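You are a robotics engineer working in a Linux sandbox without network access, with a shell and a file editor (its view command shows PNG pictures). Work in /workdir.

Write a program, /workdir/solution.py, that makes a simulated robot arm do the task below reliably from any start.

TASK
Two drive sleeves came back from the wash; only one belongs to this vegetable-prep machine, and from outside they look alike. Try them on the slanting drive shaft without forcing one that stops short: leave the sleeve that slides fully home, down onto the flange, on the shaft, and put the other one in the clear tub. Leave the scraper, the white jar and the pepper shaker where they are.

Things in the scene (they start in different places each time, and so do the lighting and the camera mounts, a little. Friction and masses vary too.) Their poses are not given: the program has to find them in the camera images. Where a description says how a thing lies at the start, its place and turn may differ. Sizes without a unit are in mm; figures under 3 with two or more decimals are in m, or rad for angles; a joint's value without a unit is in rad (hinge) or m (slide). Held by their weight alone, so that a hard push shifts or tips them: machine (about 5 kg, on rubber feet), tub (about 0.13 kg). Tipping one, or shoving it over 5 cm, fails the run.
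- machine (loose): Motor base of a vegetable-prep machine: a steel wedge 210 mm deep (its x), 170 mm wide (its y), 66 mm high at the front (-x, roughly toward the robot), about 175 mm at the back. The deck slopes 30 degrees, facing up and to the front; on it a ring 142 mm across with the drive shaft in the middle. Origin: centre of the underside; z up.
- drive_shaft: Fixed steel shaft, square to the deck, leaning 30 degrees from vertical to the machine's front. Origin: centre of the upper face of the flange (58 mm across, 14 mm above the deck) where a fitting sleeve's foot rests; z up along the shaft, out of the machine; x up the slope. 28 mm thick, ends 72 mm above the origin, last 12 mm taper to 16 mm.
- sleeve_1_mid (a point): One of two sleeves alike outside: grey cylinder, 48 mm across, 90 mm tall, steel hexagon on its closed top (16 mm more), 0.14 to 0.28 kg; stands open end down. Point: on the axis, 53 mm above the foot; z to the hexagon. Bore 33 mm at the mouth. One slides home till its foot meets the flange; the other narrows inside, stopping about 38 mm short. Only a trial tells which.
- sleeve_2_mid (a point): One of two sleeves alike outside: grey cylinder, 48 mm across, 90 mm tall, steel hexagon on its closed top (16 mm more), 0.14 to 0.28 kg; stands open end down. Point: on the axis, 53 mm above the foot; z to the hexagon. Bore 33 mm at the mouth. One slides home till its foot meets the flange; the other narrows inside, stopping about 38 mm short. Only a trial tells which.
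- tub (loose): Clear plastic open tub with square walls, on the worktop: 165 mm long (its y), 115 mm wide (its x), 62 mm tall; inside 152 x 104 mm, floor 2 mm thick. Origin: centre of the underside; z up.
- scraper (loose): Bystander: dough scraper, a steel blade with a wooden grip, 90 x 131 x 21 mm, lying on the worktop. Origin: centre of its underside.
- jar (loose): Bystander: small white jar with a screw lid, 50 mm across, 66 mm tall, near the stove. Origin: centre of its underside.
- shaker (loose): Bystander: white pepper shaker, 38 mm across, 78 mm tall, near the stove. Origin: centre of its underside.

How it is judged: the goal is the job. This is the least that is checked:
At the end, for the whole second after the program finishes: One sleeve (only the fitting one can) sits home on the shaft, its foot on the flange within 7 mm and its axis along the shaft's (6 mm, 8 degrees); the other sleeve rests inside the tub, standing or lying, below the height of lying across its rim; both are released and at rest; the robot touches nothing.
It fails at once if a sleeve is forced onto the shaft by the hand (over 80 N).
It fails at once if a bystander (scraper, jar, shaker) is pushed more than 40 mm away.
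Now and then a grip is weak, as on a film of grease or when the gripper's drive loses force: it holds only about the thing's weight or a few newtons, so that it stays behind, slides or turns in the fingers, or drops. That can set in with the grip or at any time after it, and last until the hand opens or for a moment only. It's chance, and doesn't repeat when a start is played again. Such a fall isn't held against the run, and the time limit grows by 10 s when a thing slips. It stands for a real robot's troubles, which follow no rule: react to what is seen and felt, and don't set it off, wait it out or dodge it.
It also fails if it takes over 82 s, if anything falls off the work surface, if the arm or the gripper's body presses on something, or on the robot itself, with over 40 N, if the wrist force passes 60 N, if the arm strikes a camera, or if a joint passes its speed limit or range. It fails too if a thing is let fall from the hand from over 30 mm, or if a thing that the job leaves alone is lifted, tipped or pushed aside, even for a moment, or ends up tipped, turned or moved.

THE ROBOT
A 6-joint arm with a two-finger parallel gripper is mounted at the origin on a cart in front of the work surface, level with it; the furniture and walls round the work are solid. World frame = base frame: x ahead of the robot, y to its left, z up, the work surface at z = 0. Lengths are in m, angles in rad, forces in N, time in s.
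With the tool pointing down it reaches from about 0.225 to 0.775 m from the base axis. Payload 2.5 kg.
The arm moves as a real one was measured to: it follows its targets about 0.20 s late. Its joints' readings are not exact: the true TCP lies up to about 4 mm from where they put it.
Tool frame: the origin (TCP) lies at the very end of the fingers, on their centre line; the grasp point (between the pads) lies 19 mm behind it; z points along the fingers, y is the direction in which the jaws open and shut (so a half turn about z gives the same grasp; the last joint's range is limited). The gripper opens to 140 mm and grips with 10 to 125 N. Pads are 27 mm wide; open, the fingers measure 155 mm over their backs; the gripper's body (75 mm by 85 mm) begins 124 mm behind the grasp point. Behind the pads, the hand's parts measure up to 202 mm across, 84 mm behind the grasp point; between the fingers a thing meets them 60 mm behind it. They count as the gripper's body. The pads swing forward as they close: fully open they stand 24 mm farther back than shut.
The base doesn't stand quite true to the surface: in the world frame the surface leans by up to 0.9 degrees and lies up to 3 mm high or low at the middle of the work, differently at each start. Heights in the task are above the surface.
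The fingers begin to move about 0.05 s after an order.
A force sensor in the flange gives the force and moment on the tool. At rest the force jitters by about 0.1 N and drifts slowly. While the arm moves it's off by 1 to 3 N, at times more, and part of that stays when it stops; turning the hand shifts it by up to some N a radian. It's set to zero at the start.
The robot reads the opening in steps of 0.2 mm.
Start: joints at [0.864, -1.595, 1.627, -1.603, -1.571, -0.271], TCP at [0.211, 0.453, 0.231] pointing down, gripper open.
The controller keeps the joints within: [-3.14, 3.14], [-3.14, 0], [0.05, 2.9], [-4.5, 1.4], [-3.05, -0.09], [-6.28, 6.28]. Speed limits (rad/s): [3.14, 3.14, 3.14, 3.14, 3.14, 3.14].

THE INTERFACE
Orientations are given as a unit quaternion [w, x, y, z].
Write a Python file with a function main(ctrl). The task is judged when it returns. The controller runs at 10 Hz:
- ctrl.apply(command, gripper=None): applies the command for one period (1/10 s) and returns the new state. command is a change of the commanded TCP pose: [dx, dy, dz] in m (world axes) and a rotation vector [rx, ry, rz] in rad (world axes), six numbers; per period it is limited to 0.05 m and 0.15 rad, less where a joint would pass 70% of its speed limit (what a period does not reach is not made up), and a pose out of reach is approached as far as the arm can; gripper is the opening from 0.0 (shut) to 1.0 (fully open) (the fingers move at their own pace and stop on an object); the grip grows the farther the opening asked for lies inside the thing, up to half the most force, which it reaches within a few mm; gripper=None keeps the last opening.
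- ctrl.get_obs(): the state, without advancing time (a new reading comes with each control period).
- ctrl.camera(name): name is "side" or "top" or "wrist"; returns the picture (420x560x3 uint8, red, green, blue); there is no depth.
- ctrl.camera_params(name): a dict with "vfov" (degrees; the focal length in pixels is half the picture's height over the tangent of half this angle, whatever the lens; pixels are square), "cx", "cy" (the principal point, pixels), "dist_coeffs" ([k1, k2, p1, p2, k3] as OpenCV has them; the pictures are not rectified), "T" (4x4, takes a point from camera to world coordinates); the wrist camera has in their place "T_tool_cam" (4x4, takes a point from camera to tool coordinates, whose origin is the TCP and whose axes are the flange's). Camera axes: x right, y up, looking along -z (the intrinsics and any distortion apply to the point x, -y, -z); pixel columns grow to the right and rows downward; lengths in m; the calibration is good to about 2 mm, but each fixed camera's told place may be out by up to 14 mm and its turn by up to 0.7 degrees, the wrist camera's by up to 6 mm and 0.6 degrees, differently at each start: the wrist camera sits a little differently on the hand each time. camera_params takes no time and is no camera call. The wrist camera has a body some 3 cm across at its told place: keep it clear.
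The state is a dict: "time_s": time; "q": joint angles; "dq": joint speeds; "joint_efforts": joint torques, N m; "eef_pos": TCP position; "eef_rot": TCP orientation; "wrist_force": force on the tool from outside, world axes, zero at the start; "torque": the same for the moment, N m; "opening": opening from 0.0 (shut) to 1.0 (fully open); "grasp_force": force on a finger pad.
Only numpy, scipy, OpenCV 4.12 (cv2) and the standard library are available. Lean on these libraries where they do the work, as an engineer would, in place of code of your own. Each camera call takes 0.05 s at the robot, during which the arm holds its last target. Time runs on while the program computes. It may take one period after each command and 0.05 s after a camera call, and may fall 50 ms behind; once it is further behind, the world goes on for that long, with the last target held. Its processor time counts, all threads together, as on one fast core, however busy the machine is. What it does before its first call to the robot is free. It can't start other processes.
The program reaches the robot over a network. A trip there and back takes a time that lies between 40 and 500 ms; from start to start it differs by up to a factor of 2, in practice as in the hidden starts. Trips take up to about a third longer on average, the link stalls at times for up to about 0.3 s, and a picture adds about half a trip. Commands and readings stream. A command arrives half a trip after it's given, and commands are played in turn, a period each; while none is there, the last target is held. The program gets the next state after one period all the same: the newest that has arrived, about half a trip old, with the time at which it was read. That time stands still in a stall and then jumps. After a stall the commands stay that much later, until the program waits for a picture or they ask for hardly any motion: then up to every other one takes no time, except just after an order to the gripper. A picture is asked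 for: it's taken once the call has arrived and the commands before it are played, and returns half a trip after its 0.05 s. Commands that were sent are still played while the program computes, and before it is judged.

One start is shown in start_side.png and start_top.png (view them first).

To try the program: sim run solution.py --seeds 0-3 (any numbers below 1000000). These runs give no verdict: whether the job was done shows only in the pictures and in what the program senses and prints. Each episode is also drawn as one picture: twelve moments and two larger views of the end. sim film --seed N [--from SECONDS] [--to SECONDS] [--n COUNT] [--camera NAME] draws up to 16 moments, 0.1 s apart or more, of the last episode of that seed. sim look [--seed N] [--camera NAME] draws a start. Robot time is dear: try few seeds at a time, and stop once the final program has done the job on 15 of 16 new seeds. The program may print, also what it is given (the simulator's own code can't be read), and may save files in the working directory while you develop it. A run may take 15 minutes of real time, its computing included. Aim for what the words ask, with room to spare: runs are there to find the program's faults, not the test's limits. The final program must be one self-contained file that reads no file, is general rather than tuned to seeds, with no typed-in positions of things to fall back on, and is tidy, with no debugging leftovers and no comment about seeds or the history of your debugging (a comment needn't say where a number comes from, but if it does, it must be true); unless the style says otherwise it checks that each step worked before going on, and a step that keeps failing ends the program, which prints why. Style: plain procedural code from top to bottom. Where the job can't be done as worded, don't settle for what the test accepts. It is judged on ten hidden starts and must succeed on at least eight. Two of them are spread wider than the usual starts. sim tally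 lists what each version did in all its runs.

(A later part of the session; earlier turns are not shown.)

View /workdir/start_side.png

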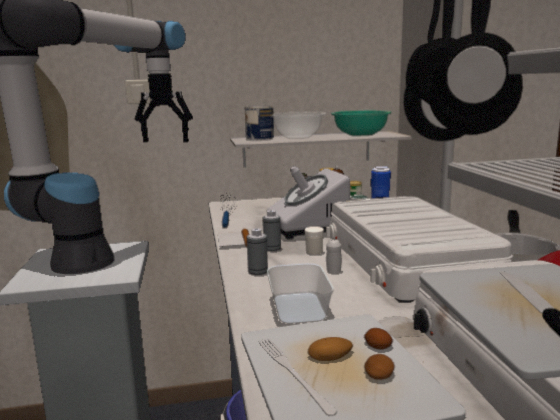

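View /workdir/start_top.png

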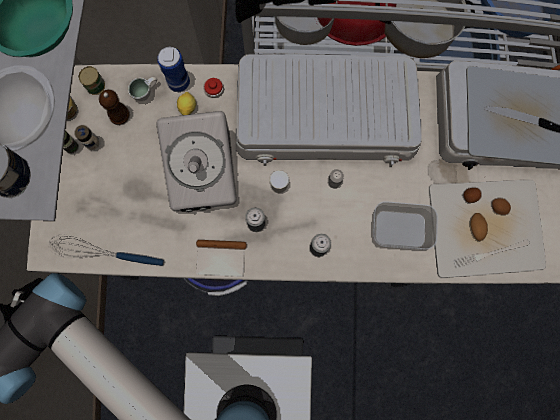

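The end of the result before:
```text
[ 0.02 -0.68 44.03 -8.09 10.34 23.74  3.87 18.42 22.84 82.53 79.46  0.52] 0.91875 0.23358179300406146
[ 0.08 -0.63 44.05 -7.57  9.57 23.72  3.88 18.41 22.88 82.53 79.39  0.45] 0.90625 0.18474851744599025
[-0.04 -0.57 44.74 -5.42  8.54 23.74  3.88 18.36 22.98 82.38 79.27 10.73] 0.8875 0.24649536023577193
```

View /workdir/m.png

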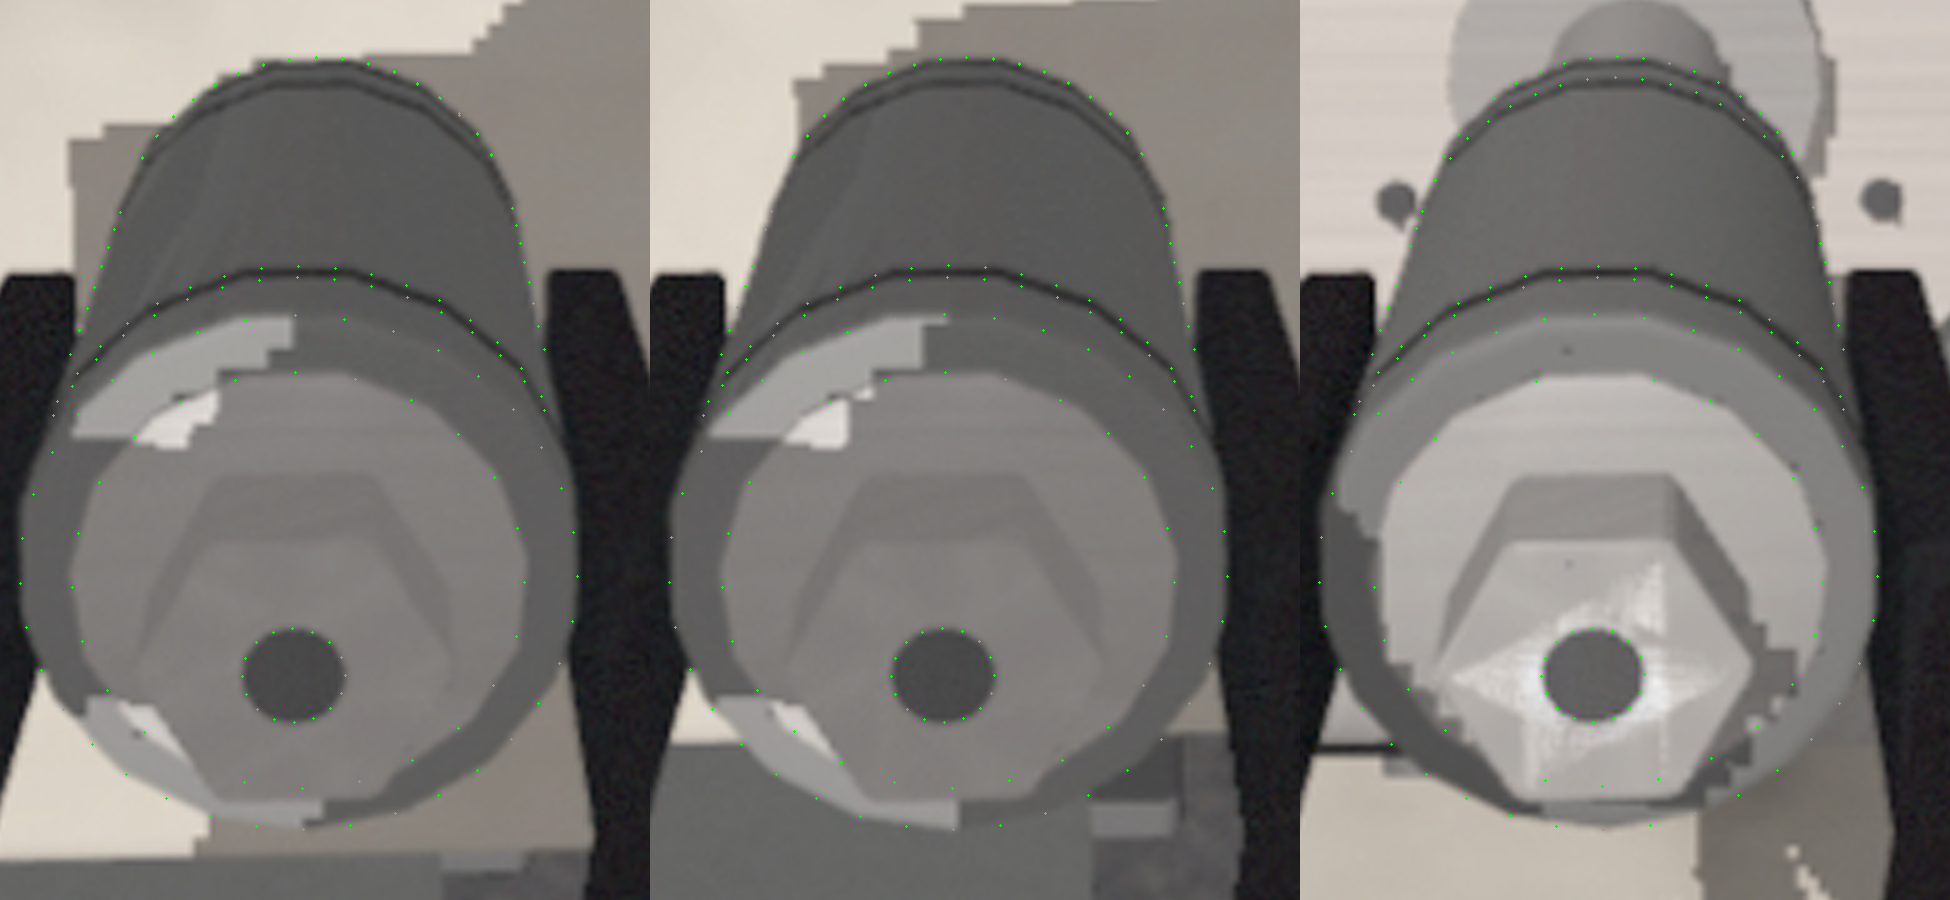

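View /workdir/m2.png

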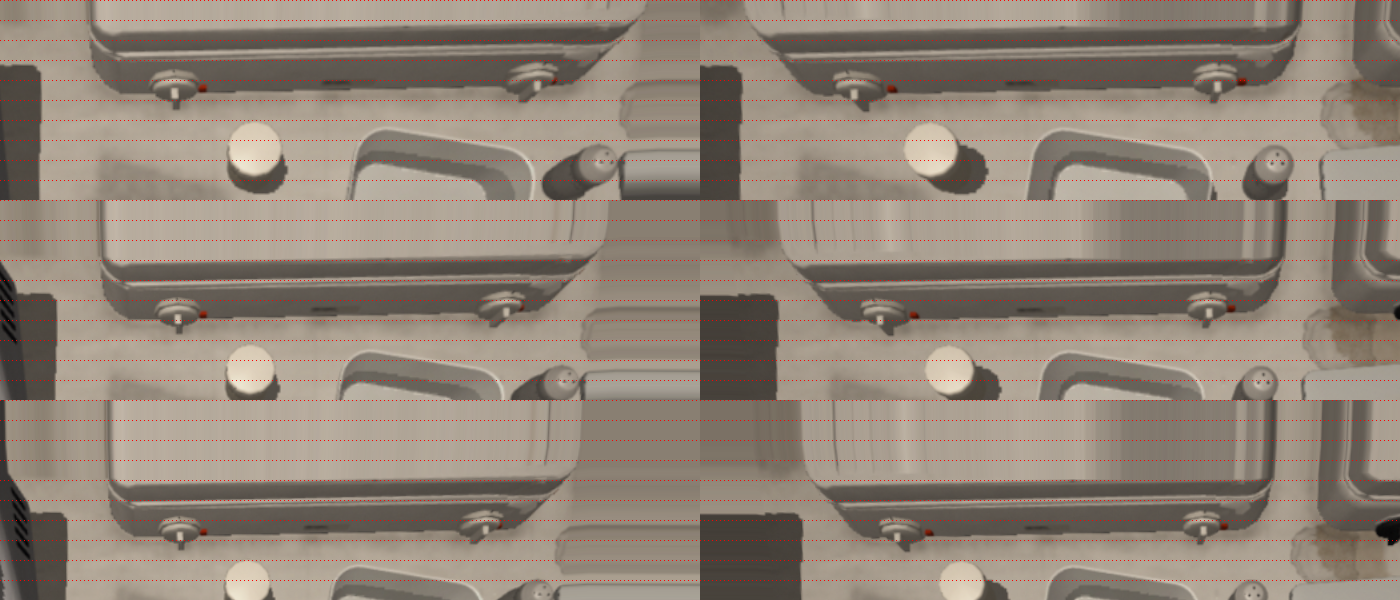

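```bash
cd /workdir; cat > solution.py <<'E'
"""Try two drive sleeves on a slanting shaft; leave the one that fits, put the other in the tub.

Things are found by matching their outlines to the pictures: roughly with the top camera, exactly
with the wrist camera, which is first calibrated on the fingers. Poses are 4x4 matrices, lengths
are in m and angles in rad. A sleeve's origin is the centre of its foot, with z to the hexagon.
"""
import cv2
import numpy as np
from scipy.ndimage import maximum_filter, uniform_filter1d
from scipy.optimize import least_squares
from scipy.spatial.transform import Rotation, Slerp

SLEEVE_RADIUS = 0.0237
SLEEVE_LENGTH = 0.090
SHAFT_LENGTH = 0.072
SHAFT_LEAN = np.radians(30)
FLANGE_HEIGHT = 0.134       # above the worktop
SHORT_GAP = 0.038           # between the flange and the foot of the wrong sleeve

FULL_WIDTH = 0.140          # openings of the hand
CLEAR_WIDTH = 0.066
GRIP_WIDTH = 0.0472
GRIP_FORCE = 20.0           # N; light, so that a blocked sleeve slides before it is forced
GRIP_STIFFNESS = 12000.0    # N per m that the opening is asked to lie inside the sleeve

TOUCH_FORCE = 6.0           # N; counts as contact
BUMP_FORCE = 25.0           # N; ends a free move
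TOUCH_LEAD = 0.002          # most that the target may run ahead of the hand near a contact
FREE_SPEED = 0.38
CARRY_SPEED = 0.28
TURN_SPEED = 1.1
HOVER = 0.105               # the hand stops this far before a grasp to look

WORK_AREA = (0.28, 0.76, -0.60, 0.50)   # x and y limits of the search, about the arm's reach
CANVAS = (640, 480)                     # size of a rectified picture
FLIP = np.diag([1.0, -1.0, -1.0, 1.0])  # half a turn about x


# ---------------------------------------------------------------- poses

def pose(rotation, position):
    matrix = np.eye(4)
    matrix[:3, :3] = rotation.as_matrix()
    matrix[:3, 3] = position
    return matrix


def shift(x=0.0, y=0.0, z=0.0):
    matrix = np.eye(4)
    matrix[:3, 3] = x, y, z
    return matrix


def turn(axis, angle):
    return pose(Rotation.from_euler(axis, angle), 0)


def transform(matrix, points):
    return points @ matrix[:3, :3].T + matrix[:3, 3]


def relative(frame, other):
    return np.linalg.inv(frame) @ other


def heading(matrix):
    """Turn about the vertical, taken from the y axis, which stays level when the thing leans."""
    return np.arctan2(-matrix[0, 1], matrix[1, 1])


def middle(sleeve_pose):
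    return transform(sleeve_pose, np.array([0, 0, 0.053]))


def is_lying(sleeve_pose):
    return abs(sleeve_pose[2, 2]) < 0.7


def grid(x, y, z, spacing):
    """Offsets of shape (nx, ny, nz, 3) over three (low, high) ranges."""
    axes = [np.arange(low, high + spacing / 2, spacing) for low, high in (x, y, z)]
    return np.stack(np.meshgrid(*axes, indexing="ij"), axis=-1)


def square(half, spacing):
    return grid((-half, half), (-half, half), (0, 0), spacing)


# ---------------------------------------------------------------- outlines
# An outline has one row per edge point: position, tangent, and which side is the brighter one
# (+1 to the right of the tangent, which is outside a circle seen from +z; -1 left; 0 either).

def segment(start, end, count, bright):
    start, end = np.array(start, float), np.array(end, float)
    points = start + np.linspace(0.1, 0.9, count)[:, None] * (end - start)
    tangent = (end - start) / np.linalg.norm(end - start)
    return np.c_[points, np.tile(tangent, (count, 1)), np.full(count, bright)]


def arc(radius, z, angles, bright):
    cos, sin, one = np.cos(angles), np.sin(angles), np.ones(len(angles))
    return np.c_[radius * cos, radius * sin, z * one, -sin, cos, 0 * one, bright * one]


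def circle(radius, z, count, bright):
    return arc(radius, z, np.linspace(0, 2 * np.pi, count, endpoint=False), bright)


def placed(matrix, edges):
    return np.c_[transform(matrix, edges[:, :3]), edges[:, 3:6] @ matrix[:3, :3].T, edges[:, 6]]


def rounded_box(half_x, half_y, radius, z, bright):
    x, y = half_x - radius, half_y - radius
    sides = np.vstack([segment((half_x, -y, z), (half_x, y, z), 7, bright),
                       segment((x, half_y, z), (-x, half_y, z), 5, bright)])
    corners = arc(radius, z, np.radians([25, 65, 115, 155]), bright)
    corners[:, :2] += np.sign(corners[:, :2]) * [x, y]
    half = np.vstack([sides, corners])
    return np.vstack([half, placed(turn("z", np.pi), half)])


SCREWS = np.vstack([placed(turn("z", angle) @ shift(x=0.045), circle(0.0035, -0.0115, 10, 1))
                    for angle in np.radians([0, 120, 240])])
RING = np.vstack([circle(0.072, -0.003, 24, 1), circle(0.064, -0.006, 32, -1), SCREWS[::2]])
DECK = np.vstack([circle(0.071, -0.003, 36, 0), circle(0.066, -0.003, 36, 0), SCREWS])
BARE_SHAFT = np.vstack([DECK, circle(0.008, SHAFT_LENGTH, 14, 0), circle(0.014, 0.060, 14, 0)])
TUB = np.vstack([rounded_box(0.0555, 0.0803, 0.0285, 0.062, 1),
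                 rounded_box(0.0443, 0.0657, 0.0207, 0.002, -1)])
SLEEVE_FACE = np.vstack([circle(0.0184, 0.0905, 18, -1), circle(0.0039, 0.106, 14, 1)])
SLEEVE_TOP = np.vstack([circle(0.0243, 0.088, 16, 1), SLEEVE_FACE])
JAR = circle(0.024, 0.065, 24, -1)
SHAKER = np.vstack([circle(0.019, 0.062, 24, 0), circle(0.015, 0.072, 10, -1)])


def sleeve_outline(eye):
    """The edges of a sleeve that can be seen from `eye`, a point in the sleeve's frame."""
    radius, distance = SLEEVE_RADIUS, np.hypot(eye[0], eye[1])
    edges = []
    if eye[2] > SLEEVE_LENGTH + 0.3 * distance:
        edges += [circle(0.0232, 0.089, 24, 0), SLEEVE_FACE]
    if distance > 1.5 * radius:
        half = np.arccos(radius / distance)
        near = np.linspace(-0.85, 0.85, 11) * half
        x, y = radius * np.cos(half), radius * np.sin(half)
        edges += [segment((x, -y, 0.088), (x, -y, 0), 12, 1), segment((x, y, 0), (x, y, 0.088), 12, 1),
                  arc(radius, 0.0825, near, -1), arc(radius, 0.0793, near, 1)]
        if eye[2] > -0.1 * distance:
            edges.append(arc(radius, 0, near, 1))
        else:
            edges.append(arc(radius, 0, near + np.pi, 1))
        if eye[2] <= SLEEVE_LENGTH + 0.3 * distance:
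            edges += [arc(0.0232, 0.089, near, 0), arc(0.012, 0.106, near[::2], 0),
                      segment((0, 0.013, 0.092), (0, 0.013, 0.106), 4, 0),
                      segment((0, -0.013, 0.092), (0, -0.013, 0.106), 4, 0)]
    if not edges:
        edges = [circle(radius, 0, 24, 0)]
    return placed(turn("z", np.arctan2(eye[1], eye[0])), np.vstack(edges))


def fingertip(width):
    """Where the fingers end along the tool's z: they swing back as they open."""
    return -0.024 * (width / FULL_WIDTH) ** 2.3


def finger_outline(width):
    tip, edges = fingertip(width), []
    for side in (1, -1):
        inner, outer = side * width / 2, side * (width / 2 + 0.0067)
        corners = [(0.013, outer, tip - 0.03), (0.013, outer, tip), (0.013, inner, tip),
                   (-0.013, inner, tip), (-0.013, inner, tip - 0.03)]
        edges += [segment(a, b, 10, side) for a, b in zip(corners, corners[1:])]
    return np.vstack(edges)


# ---------------------------------------------------------------- pictures

def make_view(picture, params, camera_pose):
    """A rectified grey picture with its pinhole model and a mask of the usable pixels."""
    height, width = picture.shape[:2]
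    focal = height / 2 / np.tan(np.radians(params["vfov"]) / 2)
    lens = np.array([[focal, 0, params["cx"]], [0, focal, params["cy"]], [0, 0, 1]])
    pinhole = np.array([[focal, 0, CANVAS[0] / 2], [0, focal, CANVAS[1] / 2], [0, 0, 1]])
    u, v = cv2.initUndistortRectifyMap(lens, np.asarray(params["dist_coeffs"], float), None,
                                       pinhole, CANVAS, cv2.CV_32FC1)
    grey = cv2.transform(picture.astype(np.float32), np.full((1, 3), 1 / 3))
    return {"grey": cv2.remap(grey, u, v, cv2.INTER_LINEAR, borderMode=cv2.BORDER_REPLICATE),
            "usable": np.float32((u > 1) & (u < width - 2) & (v > 1) & (v < height - 2)),
            "projection": pinhole @ np.linalg.inv(camera_pose @ FLIP)[:3],
            "eye": camera_pose[:3, 3]}


def project(view, points):
    rays = points @ view["projection"][:, :3].T + view["projection"][:, 3]
    return rays[..., :2] / rays[..., 2:]


def sample(image, pixels):
    return cv2.remap(image, np.float32(pixels), None, cv2.INTER_LINEAR)


def mask_out(view, points):
    hull = cv2.convexHull(np.int32(project(view, points)))
    cv2.fillConvexPoly(view["usable"], hull, 0)


def mask_fingers(view, hand, width):
    tip, inner = fingertip(width), width / 2
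    for side in (1, -1):
        for half, thickness, front, back in ((0.0145, 0.008, 0.001, -0.065), (0.02, 0.035, -0.04, -0.12)):
            corners = [(x, side * y, tip + z) for x in (-half, half) for y in (inner, inner + thickness)
                       for z in (front, back)]
            mask_out(view, transform(hand, np.array(corners)))


def visible_edges(view, outline, where):
    """The outline in the thing's own frame; some outlines depend on the viewpoint."""
    return outline(transform(np.linalg.inv(where), view["eye"])) if callable(outline) else outline


def trace(view, edges):
    """Pixels of the edge points, and unit normals pointing to the right of the tangents."""
    pixels = project(view, edges[:, :3])
    along = project(view, edges[:, :3] + 1e-4 * edges[:, 3:6]) - pixels
    along /= np.linalg.norm(along, axis=1, keepdims=True) + 1e-12
    return pixels, np.c_[-along[:, 1], along[:, 0]]


def edge_field(view, blur):
    """Per pixel: the brightness gradient, saturated so shadow hardly matters, and the mask."""
    level = np.log(cv2.GaussianBlur(view["grey"], (0, 0), blur) + 20)
    dx, dy = cv2.Sobel(level, -1, 1, 0, scale=1 / 8), cv2.Sobel(level, -1, 0, 1, scale=1 / 8)
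    weight = view["usable"] / (cv2.magnitude(dx, dy) + 0.032 / blur)
    return cv2.merge([dx * weight, dy * weight, view["usable"]])


def match_map(view, field, edges, offsets):
    """For each offset of the edges: their summed agreement with the picture, and how many show."""
    matrix = view["projection"]
    flat = offsets.reshape(-1, 3)
    normals = np.float32(trace(view, placed(shift(*flat.mean(0)), edges))[1])
    points = np.float32(edges[:, :3] @ matrix[:, :3].T + matrix[:, 3])
    moves = np.float32(matrix[:, :3] @ flat.T)
    depth = points[:, 2:] + moves[2]
    u, v = [((points[:, i, None] + moves[i]) / depth).reshape(len(edges) * len(offsets), -1) for i in (0, 1)]
    dx, dy, shown = [part.reshape(len(edges), -1) for part in cv2.split(cv2.remap(field, u, v, cv2.INTER_LINEAR))]
    across = dx * normals[:, :1] + dy * normals[:, 1:]
    along = dy * normals[:, :1] - dx * normals[:, 1:]
    bright = np.float32(edges[:, 6:])
    agreement = np.where(bright == 0, abs(across), across * bright) - 0.5 * abs(along)
    return agreement.sum(0).reshape(offsets.shape[:3]), shown.sum(0).reshape(offsets.shape[:3])


def search(views, outline, poses, offsets, blur=0.8, count=1, avoid=()):
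    """The best (score, pose) pairs among the poses shifted by the offsets, off `avoid`'s (pose, radius)."""
    fields = [edge_field(view, blur) for view in views]
    centre = shift(*offsets.reshape(-1, 3).mean(0))
    scores = []
    for base in poses:
        total, shown = 0, 0
        for view, field in zip(views, fields):
            edges = placed(base, visible_edges(view, outline, centre @ base))
            agreement, seen = match_map(view, field, edges, offsets)
            if len(views) > 1:      # the views needn't agree to the last cell
                agreement = 0.2 * agreement + 0.8 * maximum_filter(agreement, 3)
            total, shown = total + agreement, shown + seen
        scores.append((total / np.maximum(shown, 0.9 * len(edges))).ravel())
    scores = np.array(scores)
    places = np.array(poses)[:, None, :2, 3] + offsets.reshape(-1, 3)[:, :2]
    found = []
    for _ in range(count):
        for other, radius in [*avoid, *[(where, 0.04) for _, where in found]]:
            scores[np.linalg.norm(places - other[:2, 3], axis=2) < radius] = -1
        i, k = np.unravel_index(scores.argmax(), scores.shape)
        found.append((scores[i, k], shift(*offsets.reshape(-1, 3)[k]) @ poses[i]))
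    return found


def nearest_edges(view, edges, reach):
    """For each edge point, the likeliest brightness step within `reach` pixels along its normal."""
    pixels, normals = trace(view, edges)
    steps = np.arange(-reach - 1, reach + 1.1, 0.5)
    profile = sample(view["grey"], pixels[:, None] + steps[:, None] * normals[:, None])
    slope = profile[:, 2:] - profile[:, :-2]
    slope = np.where(edges[:, 6:] == 0, abs(slope), slope * edges[:, 6:])
    contrast = (slope / (profile[:, 1:-1] + 20))[:, 1:-1]
    before, here, after, steps = slope[:, :-2], slope[:, 1:-1], slope[:, 2:], steps[2:-2]
    is_peak = (here >= after) & (here > before) & (contrast > 0.025)
    merit = is_peak * np.minimum(contrast, 0.25) * np.exp(-0.5 * (steps / reach) ** 2)
    exact = steps + 0.25 * (before - after) / np.minimum(before - 2 * here + after, -1e-6)
    offset = exact[np.arange(len(edges)), merit.argmax(1)]
    shown = sample(view["usable"], pixels[None])[0] > 0.99
    return pixels + offset[:, None] * normals, normals, shown & (merit.max(1) > 0), shown


def refine(views, outline, guess, slack, reaches=(5, 3, 2), pivot=(0, 0, 0)):
    """Fit the outline to the pictures; returns the pose and the share of its edges that were met.

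    `slack` is how far off the guess is likely to be: along its x, y, z and about them, round `pivot`.
    """
    frame, back, slack = guess @ shift(*pivot), shift(*-np.array(pivot)), np.array(slack)

    def moved(change):
        return frame @ pose(Rotation.from_rotvec((change * slack)[3:]), (change * slack)[:3]) @ back

    def misses(change, matches):
        where = moved(change)
        parts = [((project(view, transform(where, points)) - pixels) * normals).sum(1)
                 for view, points, pixels, normals in matches]
        return np.concatenate(parts + [0.5 * change])

    change = np.zeros(6)
    for reach in reaches:
        matches, shown_count, full_count = [], 0, 0
        for view in views:
            edges = visible_edges(view, outline, moved(change))
            pixels, normals, met, shown = nearest_edges(view, placed(moved(change), edges), reach)
            matches.append((view, edges[met, :3], pixels[met], normals[met]))
            shown_count, full_count = shown_count + shown.sum(), len(edges)
        result = least_squares(misses, change, args=(matches,), loss="cauchy",
                               f_scale=max(0.5, reach / 3), max_nfev=8)
        change = result.x
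    return moved(change), (abs(result.fun[:-6]) < 1.2).sum() / max(shown_count, 0.5 * full_count)


# ---------------------------------------------------------------- the arm

def hand_pose(arm):
    state = arm["ctrl"].get_obs()
    return pose(Rotation.from_quat(state["eef_rot"], scalar_first=True), state["eef_pos"])


def step(arm, target=None, width=None):
    """One control period toward a hand pose and an opening; None keeps the last one."""
    last = arm["target"]
    arm["target"] = last if target is None else target
    spin = Rotation.from_matrix(arm["target"][:3, :3] @ last[:3, :3].T).as_rotvec()
    return arm["ctrl"].apply(np.r_[arm["target"][:3, 3] - last[:3, 3], spin],
                             None if width is None else width / FULL_WIDTH)


def smooth_path(waypoints, speed):
    """One pose per period along the waypoints, with the corners and both ends rounded."""
    positions = np.array(waypoints)[:, :3, 3]
    rotations = Rotation.from_matrix(np.array(waypoints)[:, :3, :3])
    durations = np.maximum(np.linalg.norm(np.diff(positions, axis=0), axis=1) / speed,
                           (rotations[1:] * rotations[:-1].inv()).magnitude() / TURN_SPEED)
    times = np.r_[0, np.cumsum(durations + 1e-3)]
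    window = 5 if times[-1] > 0.4 else 3
    ticks = np.clip(np.arange(1 - window // 2, 10 * times[-1] + window // 2 + 1) / 10, 0, times[-1])
    positions = np.column_stack([np.interp(ticks, times, column) for column in positions.T])
    positions = uniform_filter1d(positions, window, axis=0, mode="nearest")
    matrices = uniform_filter1d(Slerp(times, rotations)(ticks).as_matrix(), window, axis=0, mode="nearest")
    return [pose(*pair) for pair in zip(Rotation.from_matrix(matrices), positions)]


def move(arm, waypoints, speed, width=None):
    """Go through the waypoints and wait for the hand to arrive. False if it bumped into something."""
    goal = waypoints[-1]
    rest = np.array(arm["ctrl"].get_obs()["wrist_force"])
    for _ in range(3):
        path = smooth_path([arm["target"], *waypoints], speed)
        for index, target in enumerate(path + [goal] * 15):
            state = step(arm, target, width if index == 0 else None)
            if np.linalg.norm(state["wrist_force"] - rest) > BUMP_FORCE:
                back = relative(hand_pose(arm), path[max(min(index, len(path)) - 6, 0)])
                for target in smooth_path([arm["target"], hand_pose(arm) @ back], FREE_SPEED):
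                    step(arm, target)
                return False
            miss = relative(goal, hand_pose(arm))
            if (index >= len(path) - 1 and np.linalg.norm(miss[:3, 3]) < 0.0015
                    and Rotation.from_matrix(miss[:3, :3]).magnitude() < 0.008):
                return True
        arm["target"], waypoints = hand_pose(arm), [goal]   # the controller cut some commands short
    raise RuntimeError(f"the arm can't reach {np.round(goal[:3, 3], 3)}")


def at_height(where, z):
    return shift(z=max(z - where[2, 3], 0)) @ where


def travel(arm, scene, goal, speed, width=None):
    """Rise, cross above everything on the way, and come down on the goal."""
    start = arm["target"]
    track = np.linspace(start[:2, 3], goal[:2, 3], 12)
    by_machine = np.linalg.norm(track - scene["shaft"][:2, 3], axis=1).min() < 0.24
    level = 0.285 if by_machine else 0.215
    route = [at_height(start, level), at_height(goal, level), goal]
    headings = (np.array([heading(start), heading(goal)]) + 2.1) % (2 * np.pi) - 2.1
    if np.ptp(headings) > 2.6:      # keep the last joint from winding up
        route.insert(1, shift(*(route[0] + route[1])[:3, 3] / 2) @ turn("z", headings.mean()) @ FLIP)
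    if not move(arm, route, speed, width):
        raise RuntimeError("the hand bumped into something on its way")


def feel_along(arm, direction, clear, distance):
    """Advance until a touch or for `distance`, slowly after the first `clear`; True on a touch.

    The target never runs far ahead of the measured hand, which bounds the force however late the
    readings are. The hand gives way to sideways forces.
    """
    start, aside, asked = arm["target"], np.zeros(3), 0.0
    state = step(arm)
    rest = np.array(state["wrist_force"])
    for _ in range(120):
        gone = (state["eef_pos"] - start[:3, 3]) @ direction
        force = state["wrist_force"] - rest
        push = -force @ direction
        sideways = force + push * direction
        if np.linalg.norm(sideways) > 3.5:
            aside += np.clip(2e-5 * sideways, -0.0004, 0.0004)
        if push > TOUCH_FORCE:
            step(arm, shift(*aside + (gone - 0.0008) * direction) @ start)
            step(arm)
            return True
        if gone > distance - 0.001:
            break
        lead = TOUCH_LEAD + np.clip(clear - gone, 0, 0.008)
        asked = min(gone + lead, asked + 0.003, distance)
        state = step(arm, shift(*aside + asked * direction) @ start)
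    return False


def open_hand(arm):
    state = step(arm, width=CLEAR_WIDTH)
    for _ in range(20):
        if state["opening"] * FULL_WIDTH > CLEAR_WIDTH - 0.004:
            return
        state = step(arm)
    raise RuntimeError("the hand doesn't open")


def close_hand(arm):
    """Grip a sleeve with about GRIP_FORCE. False if there is nothing that wide between the pads."""
    width = GRIP_WIDTH
    for _ in range(3):
        states = [step(arm, width=width)] + [step(arm) for _ in range(3)]
        while len(states) < 15 and (states[-1]["opening"] * FULL_WIDTH > width + 0.004
                                    or abs(states[-1]["opening"] - states[-2]["opening"]) > 0.003
                                    or states[-1]["time_s"] == states[-2]["time_s"]):
            states.append(step(arm))
        lacking = GRIP_FORCE - states[-1]["grasp_force"]
        if abs(lacking) < 8:
            break
        width -= lacking / GRIP_STIFFNESS
    return states[-1]["grasp_force"] > 5


def let_go(arm):
    open_hand(arm)
    if not move(arm, [arm["target"] @ shift(z=-HOVER)], 0.2):
        raise RuntimeError("the hand caught on something while backing off")


def look(arm):
    """A wrist picture, without the pixels that the fingers cover."""
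    picture = arm["ctrl"].camera("wrist")
    hand = hand_pose(arm)
    view = make_view(picture, arm["lens"], hand @ arm["mount"])
    mask_fingers(view, hand, arm["ctrl"].get_obs()["opening"] * FULL_WIDTH)
    return view


def look_from_top(ctrl):
    params = ctrl.camera_params("top")
    return make_view(ctrl.camera("top"), params, np.array(params["T"]))


def look_down_on(arm, scene, x, y):
    """A wide view of the worktop, with (x, y) in the part of the picture that is clear of the hand."""
    travel(arm, scene, shift(x - 0.125, y, 0.40) @ turn("y", -0.31) @ FLIP, FREE_SPEED, FULL_WIDTH)
    return look(arm)


def calibrate_wrist_camera(arm):
    """Correct the camera's told mount so that the fingers appear where they are."""
    told = np.array(arm["lens"]["T_tool_cam"])
    view = make_view(arm["ctrl"].camera("wrist"), arm["lens"], told)
    fingers = finger_outline(arm["ctrl"].get_obs()["opening"] * FULL_WIDTH)
    (_, guess), = search([view], fingers, [np.eye(4)], square(0.012, 0.0007), blur=1.5)
    seen, support = refine([view], fingers, guess, [0.004] * 3 + [0.005] * 3, pivot=told[:3, 3])
    if support < 0.6:
        raise RuntimeError("the fingers can't be made out in the wrist picture")
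    arm["mount"] = relative(seen, told)


# ---------------------------------------------------------------- finding things

def shaft_poses(centre, yaws):
    return [shift(*centre) @ turn("z", yaw) @ turn("y", -SHAFT_LEAN) for yaw in yaws]


def find_shaft(arm, top):
    """Returns the shaft's pose, and how far the top camera is out."""
    area = grid(WORK_AREA[:2], WORK_AREA[2:], (0, 0), 0.005)
    (_, rough), = search([top], RING, shaft_poses((0, 0, FLANGE_HEIGHT), np.radians([-24, -8, 8, 24])), area)
    shaft = rough
    route = [at_height(arm["target"], 0.285)]
    for attempt in range(3):
        if not move(arm, route + [shaft @ shift(-0.01, 0, 0.16) @ FLIP], FREE_SPEED):
            raise RuntimeError("the hand bumped into something on its way to the machine")
        route = []
        calibrate_wrist_camera(arm)
        view = look(arm)
        (_, guess), = search([view], RING, shaft_poses(shaft[:3, 3], [heading(shaft)]), square(0.05, 0.002), 1.5)
        yaws = heading(shaft) + np.radians(np.arange(-30, 31, 2.5))
        (_, guess), = search([view], np.vstack([BARE_SHAFT, SCREWS]), shaft_poses(guess[:3, 3], yaws),
                             grid((-0.005, 0.005), (-0.005, 0.005), (-0.005, 0.005), 0.00125), 1.2)
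        shaft, support = refine([view], BARE_SHAFT, guess, [0.004, 0.004, 0.005, 0.012, 0.008, 0.02], (4, 3, 2))
        if support > 0.6:
            return shaft, np.r_[(shaft - rough)[:2, 3], 0]
    raise RuntimeError("the drive shaft wasn't found")


def find_sleeves_and_tub(views, shaft, area, spacing):
    tub_poses = [turn("z", yaw) for yaw in np.radians(np.arange(-45, 46, 7.5))]
    (_, tub), = search(views, TUB, tub_poses, grid(*area, (0, 0), 0.006), blur=0.0024 / spacing)
    sleeves = search(views, SLEEVE_TOP, [np.eye(4)], grid(*area, (0, 0), 0.002), count=2,
                     avoid=[(shaft, 0.11), (tub, 0.07)])
    return [where for _, where in sleeves], tub


def survey(arm, scene):
    """Find the sleeves and the tub, and the bystanders that the fingers have to keep clear of."""
    shaft = scene["shaft"]
    sleeves, tub = find_sleeves_and_tub([scene["top"]], shaft, (WORK_AREA[:2], WORK_AREA[2:]), 0.0025)
    places = np.array([where[:2, 3] for where in [*sleeves, tub]]) + scene["top_error"][:2]
    x, y = np.median(places[:, 0]), np.median(places[:, 1])
    views = []
    for spots in ([(0, 0.12), (0, -0.12)], [(-0.06, -0.25), (-0.06, 0.25)]):
        views += [look_down_on(arm, scene, np.clip(x, 0.48, 0.54) + dx, y + dy) for dx, dy in spots]
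        area = (WORK_AREA[:2], (max(y - 0.42, WORK_AREA[2]), y + 0.42))
        sleeves, tub = find_sleeves_and_tub(views, shaft, area, 0.0012)
        fits = [refine(views, sleeve_outline, where, STANDING_SLACK, (3, 2)) for where in sleeves]
        fits.append(refine(views, TUB, tub, [0.005, 0.005, 0.003, 1e-4, 1e-4, 0.06]))
        if min(support for _, support in fits) > 0.5:
            break
    else:
        raise RuntimeError("two sleeves and the tub weren't found")
    scene["sleeves"] = [{"pose": where, "spot": where, "fits": None, "done": False} for where, _ in fits[:2]]
    scene["tub"] = fits[2][0]
    taken = [(shaft, 0.11), (scene["tub"], 0.07), (fits[0][0], 0.042), (fits[1][0], 0.042)]
    offsets = grid(*area, (0, 0), 0.0025)
    (_, jar), = search(views, JAR, [np.eye(4)], offsets, 1.2, avoid=taken)
    shakers = search(views, SHAKER, [np.eye(4)], offsets, 1.2, count=2, avoid=taken + [(jar, 0.042)])
    scene["bystanders"] = [(*jar[:2, 3], 0.025, 0.066)] + [(*where[:2, 3], 0.019, 0.078) for _, where in shakers]


STANDING_SLACK = [0.003, 0.003, 0.004, 0.005, 0.005, 1e-4]
LOOSE_SLACK = [0.006, 0.006, 0.006, 0.12, 0.12, 1e-4]


def sleeve_on_shaft(view, shaft):
    """The pose of the sleeve that sits on the shaft, or None."""
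    poses = [shaft @ shift(z=z) for z in np.arange(-0.004, SHAFT_LENGTH, 0.004)]
    (_, guess), = search([view], sleeve_outline, poses, square(0.003, 0.001), 1.2)
    where, support = refine([view], sleeve_outline, guess, [0.002, 0.002, 0.004, 0.03, 0.03, 1e-4], (3, 2))
    return where if support > 0.55 else None


def sleeve_near(views, point, half):
    """The pose of a sleeve that stands or lies within `half` of the point, or None."""
    centre = shift(point[0], point[1])
    lying = [centre @ turn("z", yaw) @ shift(-0.053, 0, SLEEVE_RADIUS) @ turn("y", np.pi / 2)
             for yaw in np.radians(np.arange(0, 360, 12))]
    (_, standing), = search(views, SLEEVE_TOP, [centre], square(half, 0.0015), 1.2)
    (_, fallen), = search(views, sleeve_outline, lying, square(half, 0.004), 2.0)
    reversed_ = fallen @ shift(z=SLEEVE_LENGTH) @ turn("x", np.pi)
    fits = [refine(views, sleeve_outline, standing, STANDING_SLACK, (4, 3, 2))]
    fits += [refine(views, sleeve_outline, guess, LOOSE_SLACK, (8, 5, 3, 2), (0, 0, 0.045))
             for guess in (fallen, reversed_)]
    where, support = max(fits, key=lambda fit: fit[1])
    return where if support > 0.5 else None


def sleeve_in_hand(arm, view, expected):
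    """The sleeve's pose in the tool frame, or None if it isn't between the pads."""
    hand = hand_pose(arm)
    slack = [0.003, 0.001, 0.004, 0.01, 0.05, 1e-4]
    where, support = refine([view], sleeve_outline, hand @ expected, slack, (4, 2), (0, 0, 0.07))
    if support < 0.7:
        top = hand @ expected @ shift(z=SLEEVE_LENGTH)
        poses = [top @ turn("y", pitch) @ shift(z=-SLEEVE_LENGTH) for pitch in np.radians(np.arange(-48, 49, 6))]
        offsets = grid((-0.04, 0.04), (0, 0), (-0.025, 0.055), 0.002) @ hand[:3, :3].T
        (_, guess), = search([view], sleeve_outline, poses, offsets, 2.5)
        other = refine([view], sleeve_outline, guess, slack, (7, 4, 2), (0, 0, 0.07))
        where, support = max((where, support), other, key=lambda fit: fit[1])
    held = relative(hand, where)
    axis = transform(held, np.outer(np.linspace(0, SLEEVE_LENGTH, 19), [0, 0, 1]))
    between_pads = np.any((abs(axis[:, 0]) < 0.0135) & (axis[:, 2] < -0.003))
    return held if support > 0.45 and between_pads else None


def find_dropped(arm, scene, sleeve):
    """Go back to where the arm stood for the first top picture, and look at what has changed."""
    open_hand(arm)
    travel(arm, scene, arm["start"], FREE_SPEED, FULL_WIDTH)
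    before, after = scene["top"], look_from_top(arm["ctrl"])
    darker = np.log((before["grey"] + 20) / (after["grey"] + 20))
    darker = cv2.GaussianBlur(darker - np.median(darker), (0, 0), 5)
    places = grid(WORK_AREA[:2], WORK_AREA[2:], (0.03, 0.03), 0.005)[:, :, 0]
    change = sample(darker, project(after, places - scene["top_error"]))
    other, = [entry for entry in scene["sleeves"] if entry is not sleeve]
    change[np.linalg.norm((places - middle(other["pose"]))[..., :2], axis=2) < 0.045] = 0
    for _ in range(3):
        best = np.unravel_index(change.argmax(), change.shape)
        point = places[best] if change[best] > 0.08 else middle(sleeve["spot"])
        change[np.linalg.norm(places - point, axis=2) < 0.08] = 0
        if np.linalg.norm((point - middle(scene["shaft"]))[:2]) < 0.08:
            travel(arm, scene, scene["shaft"] @ shift(z=0.19) @ FLIP, FREE_SPEED)
            where = sleeve_on_shaft(look(arm), scene["shaft"])
        else:
            views = []
            for dy in (0.05, -0.05):
                travel(arm, scene, shift(point[0] - 0.04, point[1] + dy, 0.285) @ turn("y", -0.2) @ FLIP, FREE_SPEED)
                views.append(look(arm))
            where = sleeve_near(views, point, 0.05)
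        if where is not None and np.linalg.norm(middle(where) - middle(other["pose"])) > 0.03:
            return where
    raise RuntimeError("the sleeve that fell can't be found")


# ---------------------------------------------------------------- handling a sleeve

END_GRASP = shift(z=0.045) @ FLIP                                   # sleeve in the tool frame: from above
SIDE_GRASP = shift(-0.050, 0, -0.013) @ turn("y", -np.pi / 2) @ FLIP     # and across a lying one


def gap_on_shaft(scene, sleeve_pose):
    """How far the sleeve's foot is from the flange; None if the sleeve isn't on the shaft."""
    x, y, z = relative(scene["shaft"], sleeve_pose)[:3, 3]
    return z if np.hypot(x, y) < 0.012 and -0.01 < z < SHAFT_LENGTH else None


def is_in_tub(scene, sleeve_pose):
    x, y, z = transform(np.linalg.inv(scene["tub"]), middle(sleeve_pose))
    return abs(x) < 0.04 and abs(y) < 0.064 and z < 0.07


def roomiest_yaw(scene, sleeve):
    """The turn of the hand that keeps the fingers farthest from a standing sleeve's neighbours."""
    things = list(scene["bystanders"])      # x, y, radius, height
    things += [(*middle(other["pose"])[:2], 0.024, 0.106) for other in scene["sleeves"] if other is not sleeve]
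    things += [(x, y, 0.003, 0.062) for x, y in placed(scene["tub"], TUB[:len(TUB) // 2])[:, :2]]
    machine = shift(*scene["shaft"][:3, 3]) @ turn("z", heading(scene["shaft"])) @ shift(x=0.015)
    things += [(x, y, 0.005, 0.175) for x, y in placed(machine, rounded_box(0.105, 0.085, 0.01, 0, 0))[:, :2]]
    things = np.array(things)
    offsets = things[:, :2] - sleeve["pose"][:2, 3]
    finger_reach = CLEAR_WIDTH / 2 + np.interp(things[:, 3], [0.065, 0.085, 0.115], [0.010, 0.024, 0.034])

    def merit(yaw):
        across = abs(offsets @ [np.cos(yaw), np.sin(yaw)]) - 0.018
        along = abs(offsets @ [-np.sin(yaw), np.cos(yaw)]) - finger_reach
        room = np.hypot(np.maximum(across, 0), np.maximum(along, 0)) - things[:, 2]
        return min(room.min(), 0.022) - 0.004 * abs(yaw)

    return max(np.radians(np.arange(-90, 91, 5)), key=merit)


def grasp_pose(scene, sleeve):
    """The hand's pose for taking the sleeve, and the sleeve's pose in the tool frame then."""
    where = sleeve["pose"]
    gap = gap_on_shaft(scene, where)
    if gap is not None:
        return scene["shaft"] @ shift(z=gap) @ np.linalg.inv(END_GRASP), END_GRASP
    if is_lying(where):
        centre = transform(where, np.array([0, 0, -SIDE_GRASP[0, 3]]))
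        yaw = np.arctan2(where[1, 2], where[0, 2])
        hand = shift(z=SIDE_GRASP[2, 3]) @ shift(*centre) @ turn("z", yaw) @ FLIP
        return hand, SIDE_GRASP @ shift(z=0.05) @ turn("y", np.arcsin(where[2, 2])) @ shift(z=-0.05)
    return shift(*where[:3, 3]) @ turn("z", roomiest_yaw(scene, sleeve)) @ np.linalg.inv(END_GRASP), END_GRASP


def has_slipped(held, before):
    return np.linalg.norm(middle(held) - middle(before)) > 0.006 or held[:3, 2] @ before[:3, 2] < np.cos(0.12)


def pick_up(arm, scene, sleeve):
    """Take the sleeve and lift it a little; returns its pose in the tool frame.

    On a failure the hand is left open and clear, and None is returned.
    """
    hand, _ = grasp_pose(scene, sleeve)
    if np.linalg.norm(relative(hand @ shift(z=-HOVER), arm["target"]) - np.eye(4)) > 0.03:
        travel(arm, scene, hand @ shift(z=-HOVER), FREE_SPEED, CLEAR_WIDTH)
    view, where = look(arm), sleeve["pose"]
    if gap_on_shaft(scene, where) is not None:
        where = sleeve_on_shaft(view, scene["shaft"])
    else:
        (_, guess), = search([view], sleeve_outline, [where], square(0.015, 0.001), 1.5)
        slack = [0.003, 0.003, 0.003, 0.05, 0.03, 1e-4] if is_lying(where) else STANDING_SLACK
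        where, support = refine([view], sleeve_outline, guess, slack)
        if support < 0.5:
            where = sleeve_near([view], middle(sleeve["pose"]), 0.05)
            sleeve["pose"] = where
            return None
    sleeve["pose"] = where
    if where is None:
        return None
    hand, expected = grasp_pose(scene, sleeve)
    if move(arm, [hand @ shift(z=-0.085), hand], 0.13) and close_hand(arm):
        move(arm, [hand @ shift(z=-0.02)], 0.1)
        held = sleeve_in_hand(arm, look(arm), expected)
        if held is not None and not has_slipped(held, expected):
            return held
        print("the sleeve didn't come up with the hand")
        if held is not None:
            lifted = max((hand_pose(arm) @ held - where)[:3, 3] @ -hand[:3, 2], 0)
            feel_along(arm, hand[:3, 2], lifted - 0.003, lifted)
    open_hand(arm)
    move(arm, [hand @ shift(z=-HOVER)], 0.2)
    return None


def bring(arm, scene, goal, held):
    """Carry the sleeve to a pose; returns its pose in the tool frame there (None if lost) and the view."""
    travel(arm, scene, goal @ np.linalg.inv(held), CARRY_SPEED)
    view = look(arm)
    return sleeve_in_hand(arm, view, held), view


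def set_down(arm, scene, spot, held):
    """Stand or lay the sleeve on a level spot and let go; returns its pose, or None if it is lost."""
    if abs(held[2, 2]) < 0.5:       # gripped from the side: it is laid along the spot's y
        rest = spot @ turn("z", np.pi / 2) @ shift(-0.053, 0, SLEEVE_RADIUS) @ turn("y", np.pi / 2)
    else:
        rest = spot
    held, _ = bring(arm, scene, shift(z=0.09) @ rest, held)
    if held is None:
        return None
    if not move(arm, [shift(z=0.085) @ rest @ np.linalg.inv(held), shift(z=0.022) @ rest @ np.linalg.inv(held)], 0.12):
        raise RuntimeError("something is in the way where the sleeve was to be set down")
    touched = feel_along(arm, np.array([0, 0, -1.0]), 0.017, 0.030)
    let_go(arm)
    return sleeve_near([look(arm)], middle(rest), 0.03)


def line_up(arm, scene, held):
    """Hold the sleeve just off the shaft's end, on its axis; returns its pose in the tool frame."""
    roll = 0 if abs(held[2, 2]) > 0.5 else np.radians(120)      # gripped from the side: the hand comes sideways
    ready = shift(z=SHAFT_LENGTH + 0.016) @ turn("z", roll)
    now, view = bring(arm, scene, scene["shaft"] @ ready, held)
    if now is None:
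        return None
    body = np.vstack([circle(0.026, z, 12, 0)[:, :3] for z in (0, 0.1)])
    mask_out(view, transform(hand_pose(arm) @ now, body))
    shaft, support = refine([view], DECK, scene["shaft"], [0.002, 0.002, 0.001, 0.003, 0.003, 0.003], (4, 2))
    if support > 0.6:
        scene["shaft"] = shaft
    for _ in range(3):
        move(arm, [scene["shaft"] @ ready @ np.linalg.inv(now)], 0.08)
        if not has_slipped(now, held):
            return now
        print("the sleeve has moved in the fingers")
        held, now = now, sleeve_in_hand(arm, look(arm), now)
        if now is None:
            return None
    return now


def slide_on(arm, scene, held):
    """Feed the sleeve down the shaft. Returns "home", "short", "slipped" or "jammed", and its pose in the hand."""
    down, stops = -scene["shaft"][:3, 2], 0
    gap = relative(scene["shaft"], arm["target"] @ held)[2, 3]
    for _ in range(7):
        way = gap - (SHORT_GAP if gap > SHORT_GAP - 0.005 else 0)
        touched = feel_along(arm, down, way - 0.004, way + 0.008)
        before, held = held, sleeve_in_hand(arm, look(arm), held)
        if held is None:
            return "slipped", None
        gap = relative(scene["shaft"], hand_pose(arm) @ held)[2, 3]
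        if touched and gap < 0.006:
            return "home", held
        at_stop = abs(gap - SHORT_GAP) < 0.006
        if (at_stop or gap < 0.006) and np.linalg.norm(middle(held) - middle(before)) > 0.005:
            return "slipped", held
        if touched:
            stops += at_stop
            if stops == 2:
                return "short", held
            move(arm, [shift(*-0.003 * down) @ arm["target"]], 0.05)
            gap += 0.003
    return "jammed", held


def try_on(arm, scene, sleeve, held):
    """Try the held sleeve on the shaft. Returns its pose in the tool frame if the hand still has it."""
    held = line_up(arm, scene, held)
    if held is None:
        sleeve["pose"] = None
        return None
    outcome, held = slide_on(arm, scene, held)
    print("trial:", outcome)
    if outcome in ("home", "slipped"):
        let_go(arm)
        if held is not None and abs(held[2, 2]) < 0.5:
            travel(arm, scene, scene["shaft"] @ shift(z=0.19) @ FLIP, FREE_SPEED)
        sleeve["pose"] = sleeve_on_shaft(look(arm), scene["shaft"])
        return None
    if outcome == "short":
        sleeve["fits"] = False
    sleeve["pose"] = hand_pose(arm) @ held
    return draw_off(arm, scene, sleeve, held)


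def draw_off(arm, scene, sleeve, held):
    """Draw the sleeve off the shaft; returns its pose in the tool frame, or None if it stayed behind."""
    up = scene["shaft"][:3, 2]
    gap = relative(scene["shaft"], hand_pose(arm) @ held)[2, 3]
    for goal in (SHAFT_LENGTH - 0.014, SHAFT_LENGTH + 0.02):
        if goal < gap + 0.005:
            continue
        moved = move(arm, [shift(*(goal - gap) * up) @ arm["target"]], 0.08)
        now, gap = sleeve_in_hand(arm, look(arm), held), goal
        if not moved or now is None or has_slipped(now, held):
            print("the sleeve stayed behind on the shaft")
            let_go(arm)
            return None
    return now


def judge(scene, sleeve):
    """Update what is known from where a released sleeve has come to rest."""
    other, = [entry for entry in scene["sleeves"] if entry is not sleeve]
    gap = gap_on_shaft(scene, sleeve["pose"])
    if gap is not None and gap < 0.006:
        sleeve["fits"], sleeve["done"] = True, True
    elif gap is not None and abs(gap - SHORT_GAP) < 0.007:
        sleeve["fits"] = False
    elif sleeve["fits"] is False and is_in_tub(scene, sleeve["pose"]):
        sleeve["done"] = True
    if sleeve["fits"]:
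        other["fits"] = False
        other["done"] = is_in_tub(scene, other["pose"])
    if sleeve["fits"] is False and other["fits"] is False:
        raise RuntimeError("neither sleeve slides home")


def next_sleeve(scene):
    """A sleeve that blocks the shaft comes first, a lying one last, else the one nearer the shaft."""
    waiting = [sleeve for sleeve in scene["sleeves"] if not sleeve["done"]]
    return min(waiting, default=None, key=lambda sleeve: (
        gap_on_shaft(scene, sleeve["pose"]) is None, is_lying(sleeve["pose"]),
        np.linalg.norm((sleeve["pose"] - scene["shaft"])[:2, 3])))


def sort_sleeves(arm, scene):
    for _ in range(8):
        sleeve = next_sleeve(scene)
        if sleeve is None:
            return
        on_shaft = gap_on_shaft(scene, sleeve["pose"]) is not None
        held = pick_up(arm, scene, sleeve)
        if held is not None and on_shaft:
            held = draw_off(arm, scene, sleeve, held)
        if held is not None and sleeve["fits"] is None:
            held = try_on(arm, scene, sleeve, held)
        if held is not None:
            spot = scene["tub"] @ shift(z=0.002) if sleeve["fits"] is False else sleeve["spot"]
            sleeve["pose"] = set_down(arm, scene, spot, held)
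        if sleeve["pose"] is None:
            print("lost the sleeve; looking for it")
            sleeve["pose"] = find_dropped(arm, scene, sleeve)
        judge(scene, sleeve)
    if next_sleeve(scene) is not None:
        raise RuntimeError("the sleeves keep slipping or jamming")


def main(ctrl):
    arm = {"ctrl": ctrl, "lens": ctrl.camera_params("wrist")}
    arm["start"] = arm["target"] = hand_pose(arm)
    try:
        scene = {"top": look_from_top(ctrl)}
        scene["shaft"], scene["top_error"] = find_shaft(arm, scene["top"])
        survey(arm, scene)
        sort_sleeves(arm, scene)
        print("done: one sleeve is home on the shaft, the other is in the tub")
    except RuntimeError as error:
        print("stopped:", error)
E
cat > wrap.py <<'E'

# ======== development wrapper: logs everything
import pickle, time, sys
np.set_printoptions(precision=1,suppress=True,linewidth=220)
class _Proxy:
    def __init__(s,c): s.c=c; s.log=[]; s.shots=[]; s.hook=None
    def apply(s,cmd,g=None):
        if s.hook: g=s.hook(s,g)
        o=s.c.apply(cmd,g); s.log.append((o,np.array(cmd),g)); return o
    def get_obs(s): return s.c.get_obs()
    def camera_params(s,n): return s.c.camera_params(n)
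    def camera(s,n):
        im=s.c.camera(n); s.shots.append((n,im,s.c.get_obs())); return im
_P=[None]; _L=[]
def _fmt(r):
    if isinstance(r,np.ndarray) and r.shape==(4,4): return f"<{r[:3,3]*1000} z{r[:3,2]*57.3}>"
    if isinstance(r,(tuple,list)): return '('+', '.join(_fmt(a) for a in r)+')'
    if isinstance(r,(float,np.floating)): return '%.3f'%r
    if isinstance(r,dict): return '{}'
    return str(r)
def _trace(name):
    f=globals()[name]
    def g(*a,**k):
        r=f(*a,**k); o=_P[0].get_obs(); extra=''
        if name=='slide_on' or name=='feel_along' :
            extra=' F'+str(o['wrist_force'])
            if _S: extra+=' hand_in_shaft'+_fmt(relative(_S[0]['shaft'],hand_pose(a[0])))
        if name=='survey': _S.append(a[1]); extra=str(np.array(a[1]['bystanders'])[:,:2].ravel()*1000)
        _L.append(f"{o['time_s']:5.1f} #{len(_P[0].shots)-1} {name} {_fmt(r)} g{o['grasp_force']:.0f}{extra}"); return r
    globals()[name]=g
_S=[]
for _n in 'search refine find_shaft survey sleeve_in_hand sleeve_on_shaft sleeve_near find_dropped close_hand feel_along pick_up line_up slide_on set_down draw_off roomiest_yaw'.split(): _trace(_n)
_main=main
def main(ctrl):
    P=_P[0]=_Proxy(ctrl); par={n:ctrl.camera_params(n) for n in ('top','side','wrist')}
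    tag='%d'%int(par['top']['T'][0,3]*1e6); print('tag',tag)
    if '_inject' in globals(): _inject(P)
    try:
        _main(P); P.camera('side'); P.camera('top')
    finally:
        pickle.dump(dict(par=par,shots=P.shots,log=P.log),open(f'/workdir/d/r_{tag}.pkl','wb'))
        open(f'/workdir/d/r_{tag}.txt','w').write('\n'.join(_L)+'\n')
E
cat solution.py wrap.py > dev.py; sim run dev.py --seeds 0-1; cat d/r_*.txt
```

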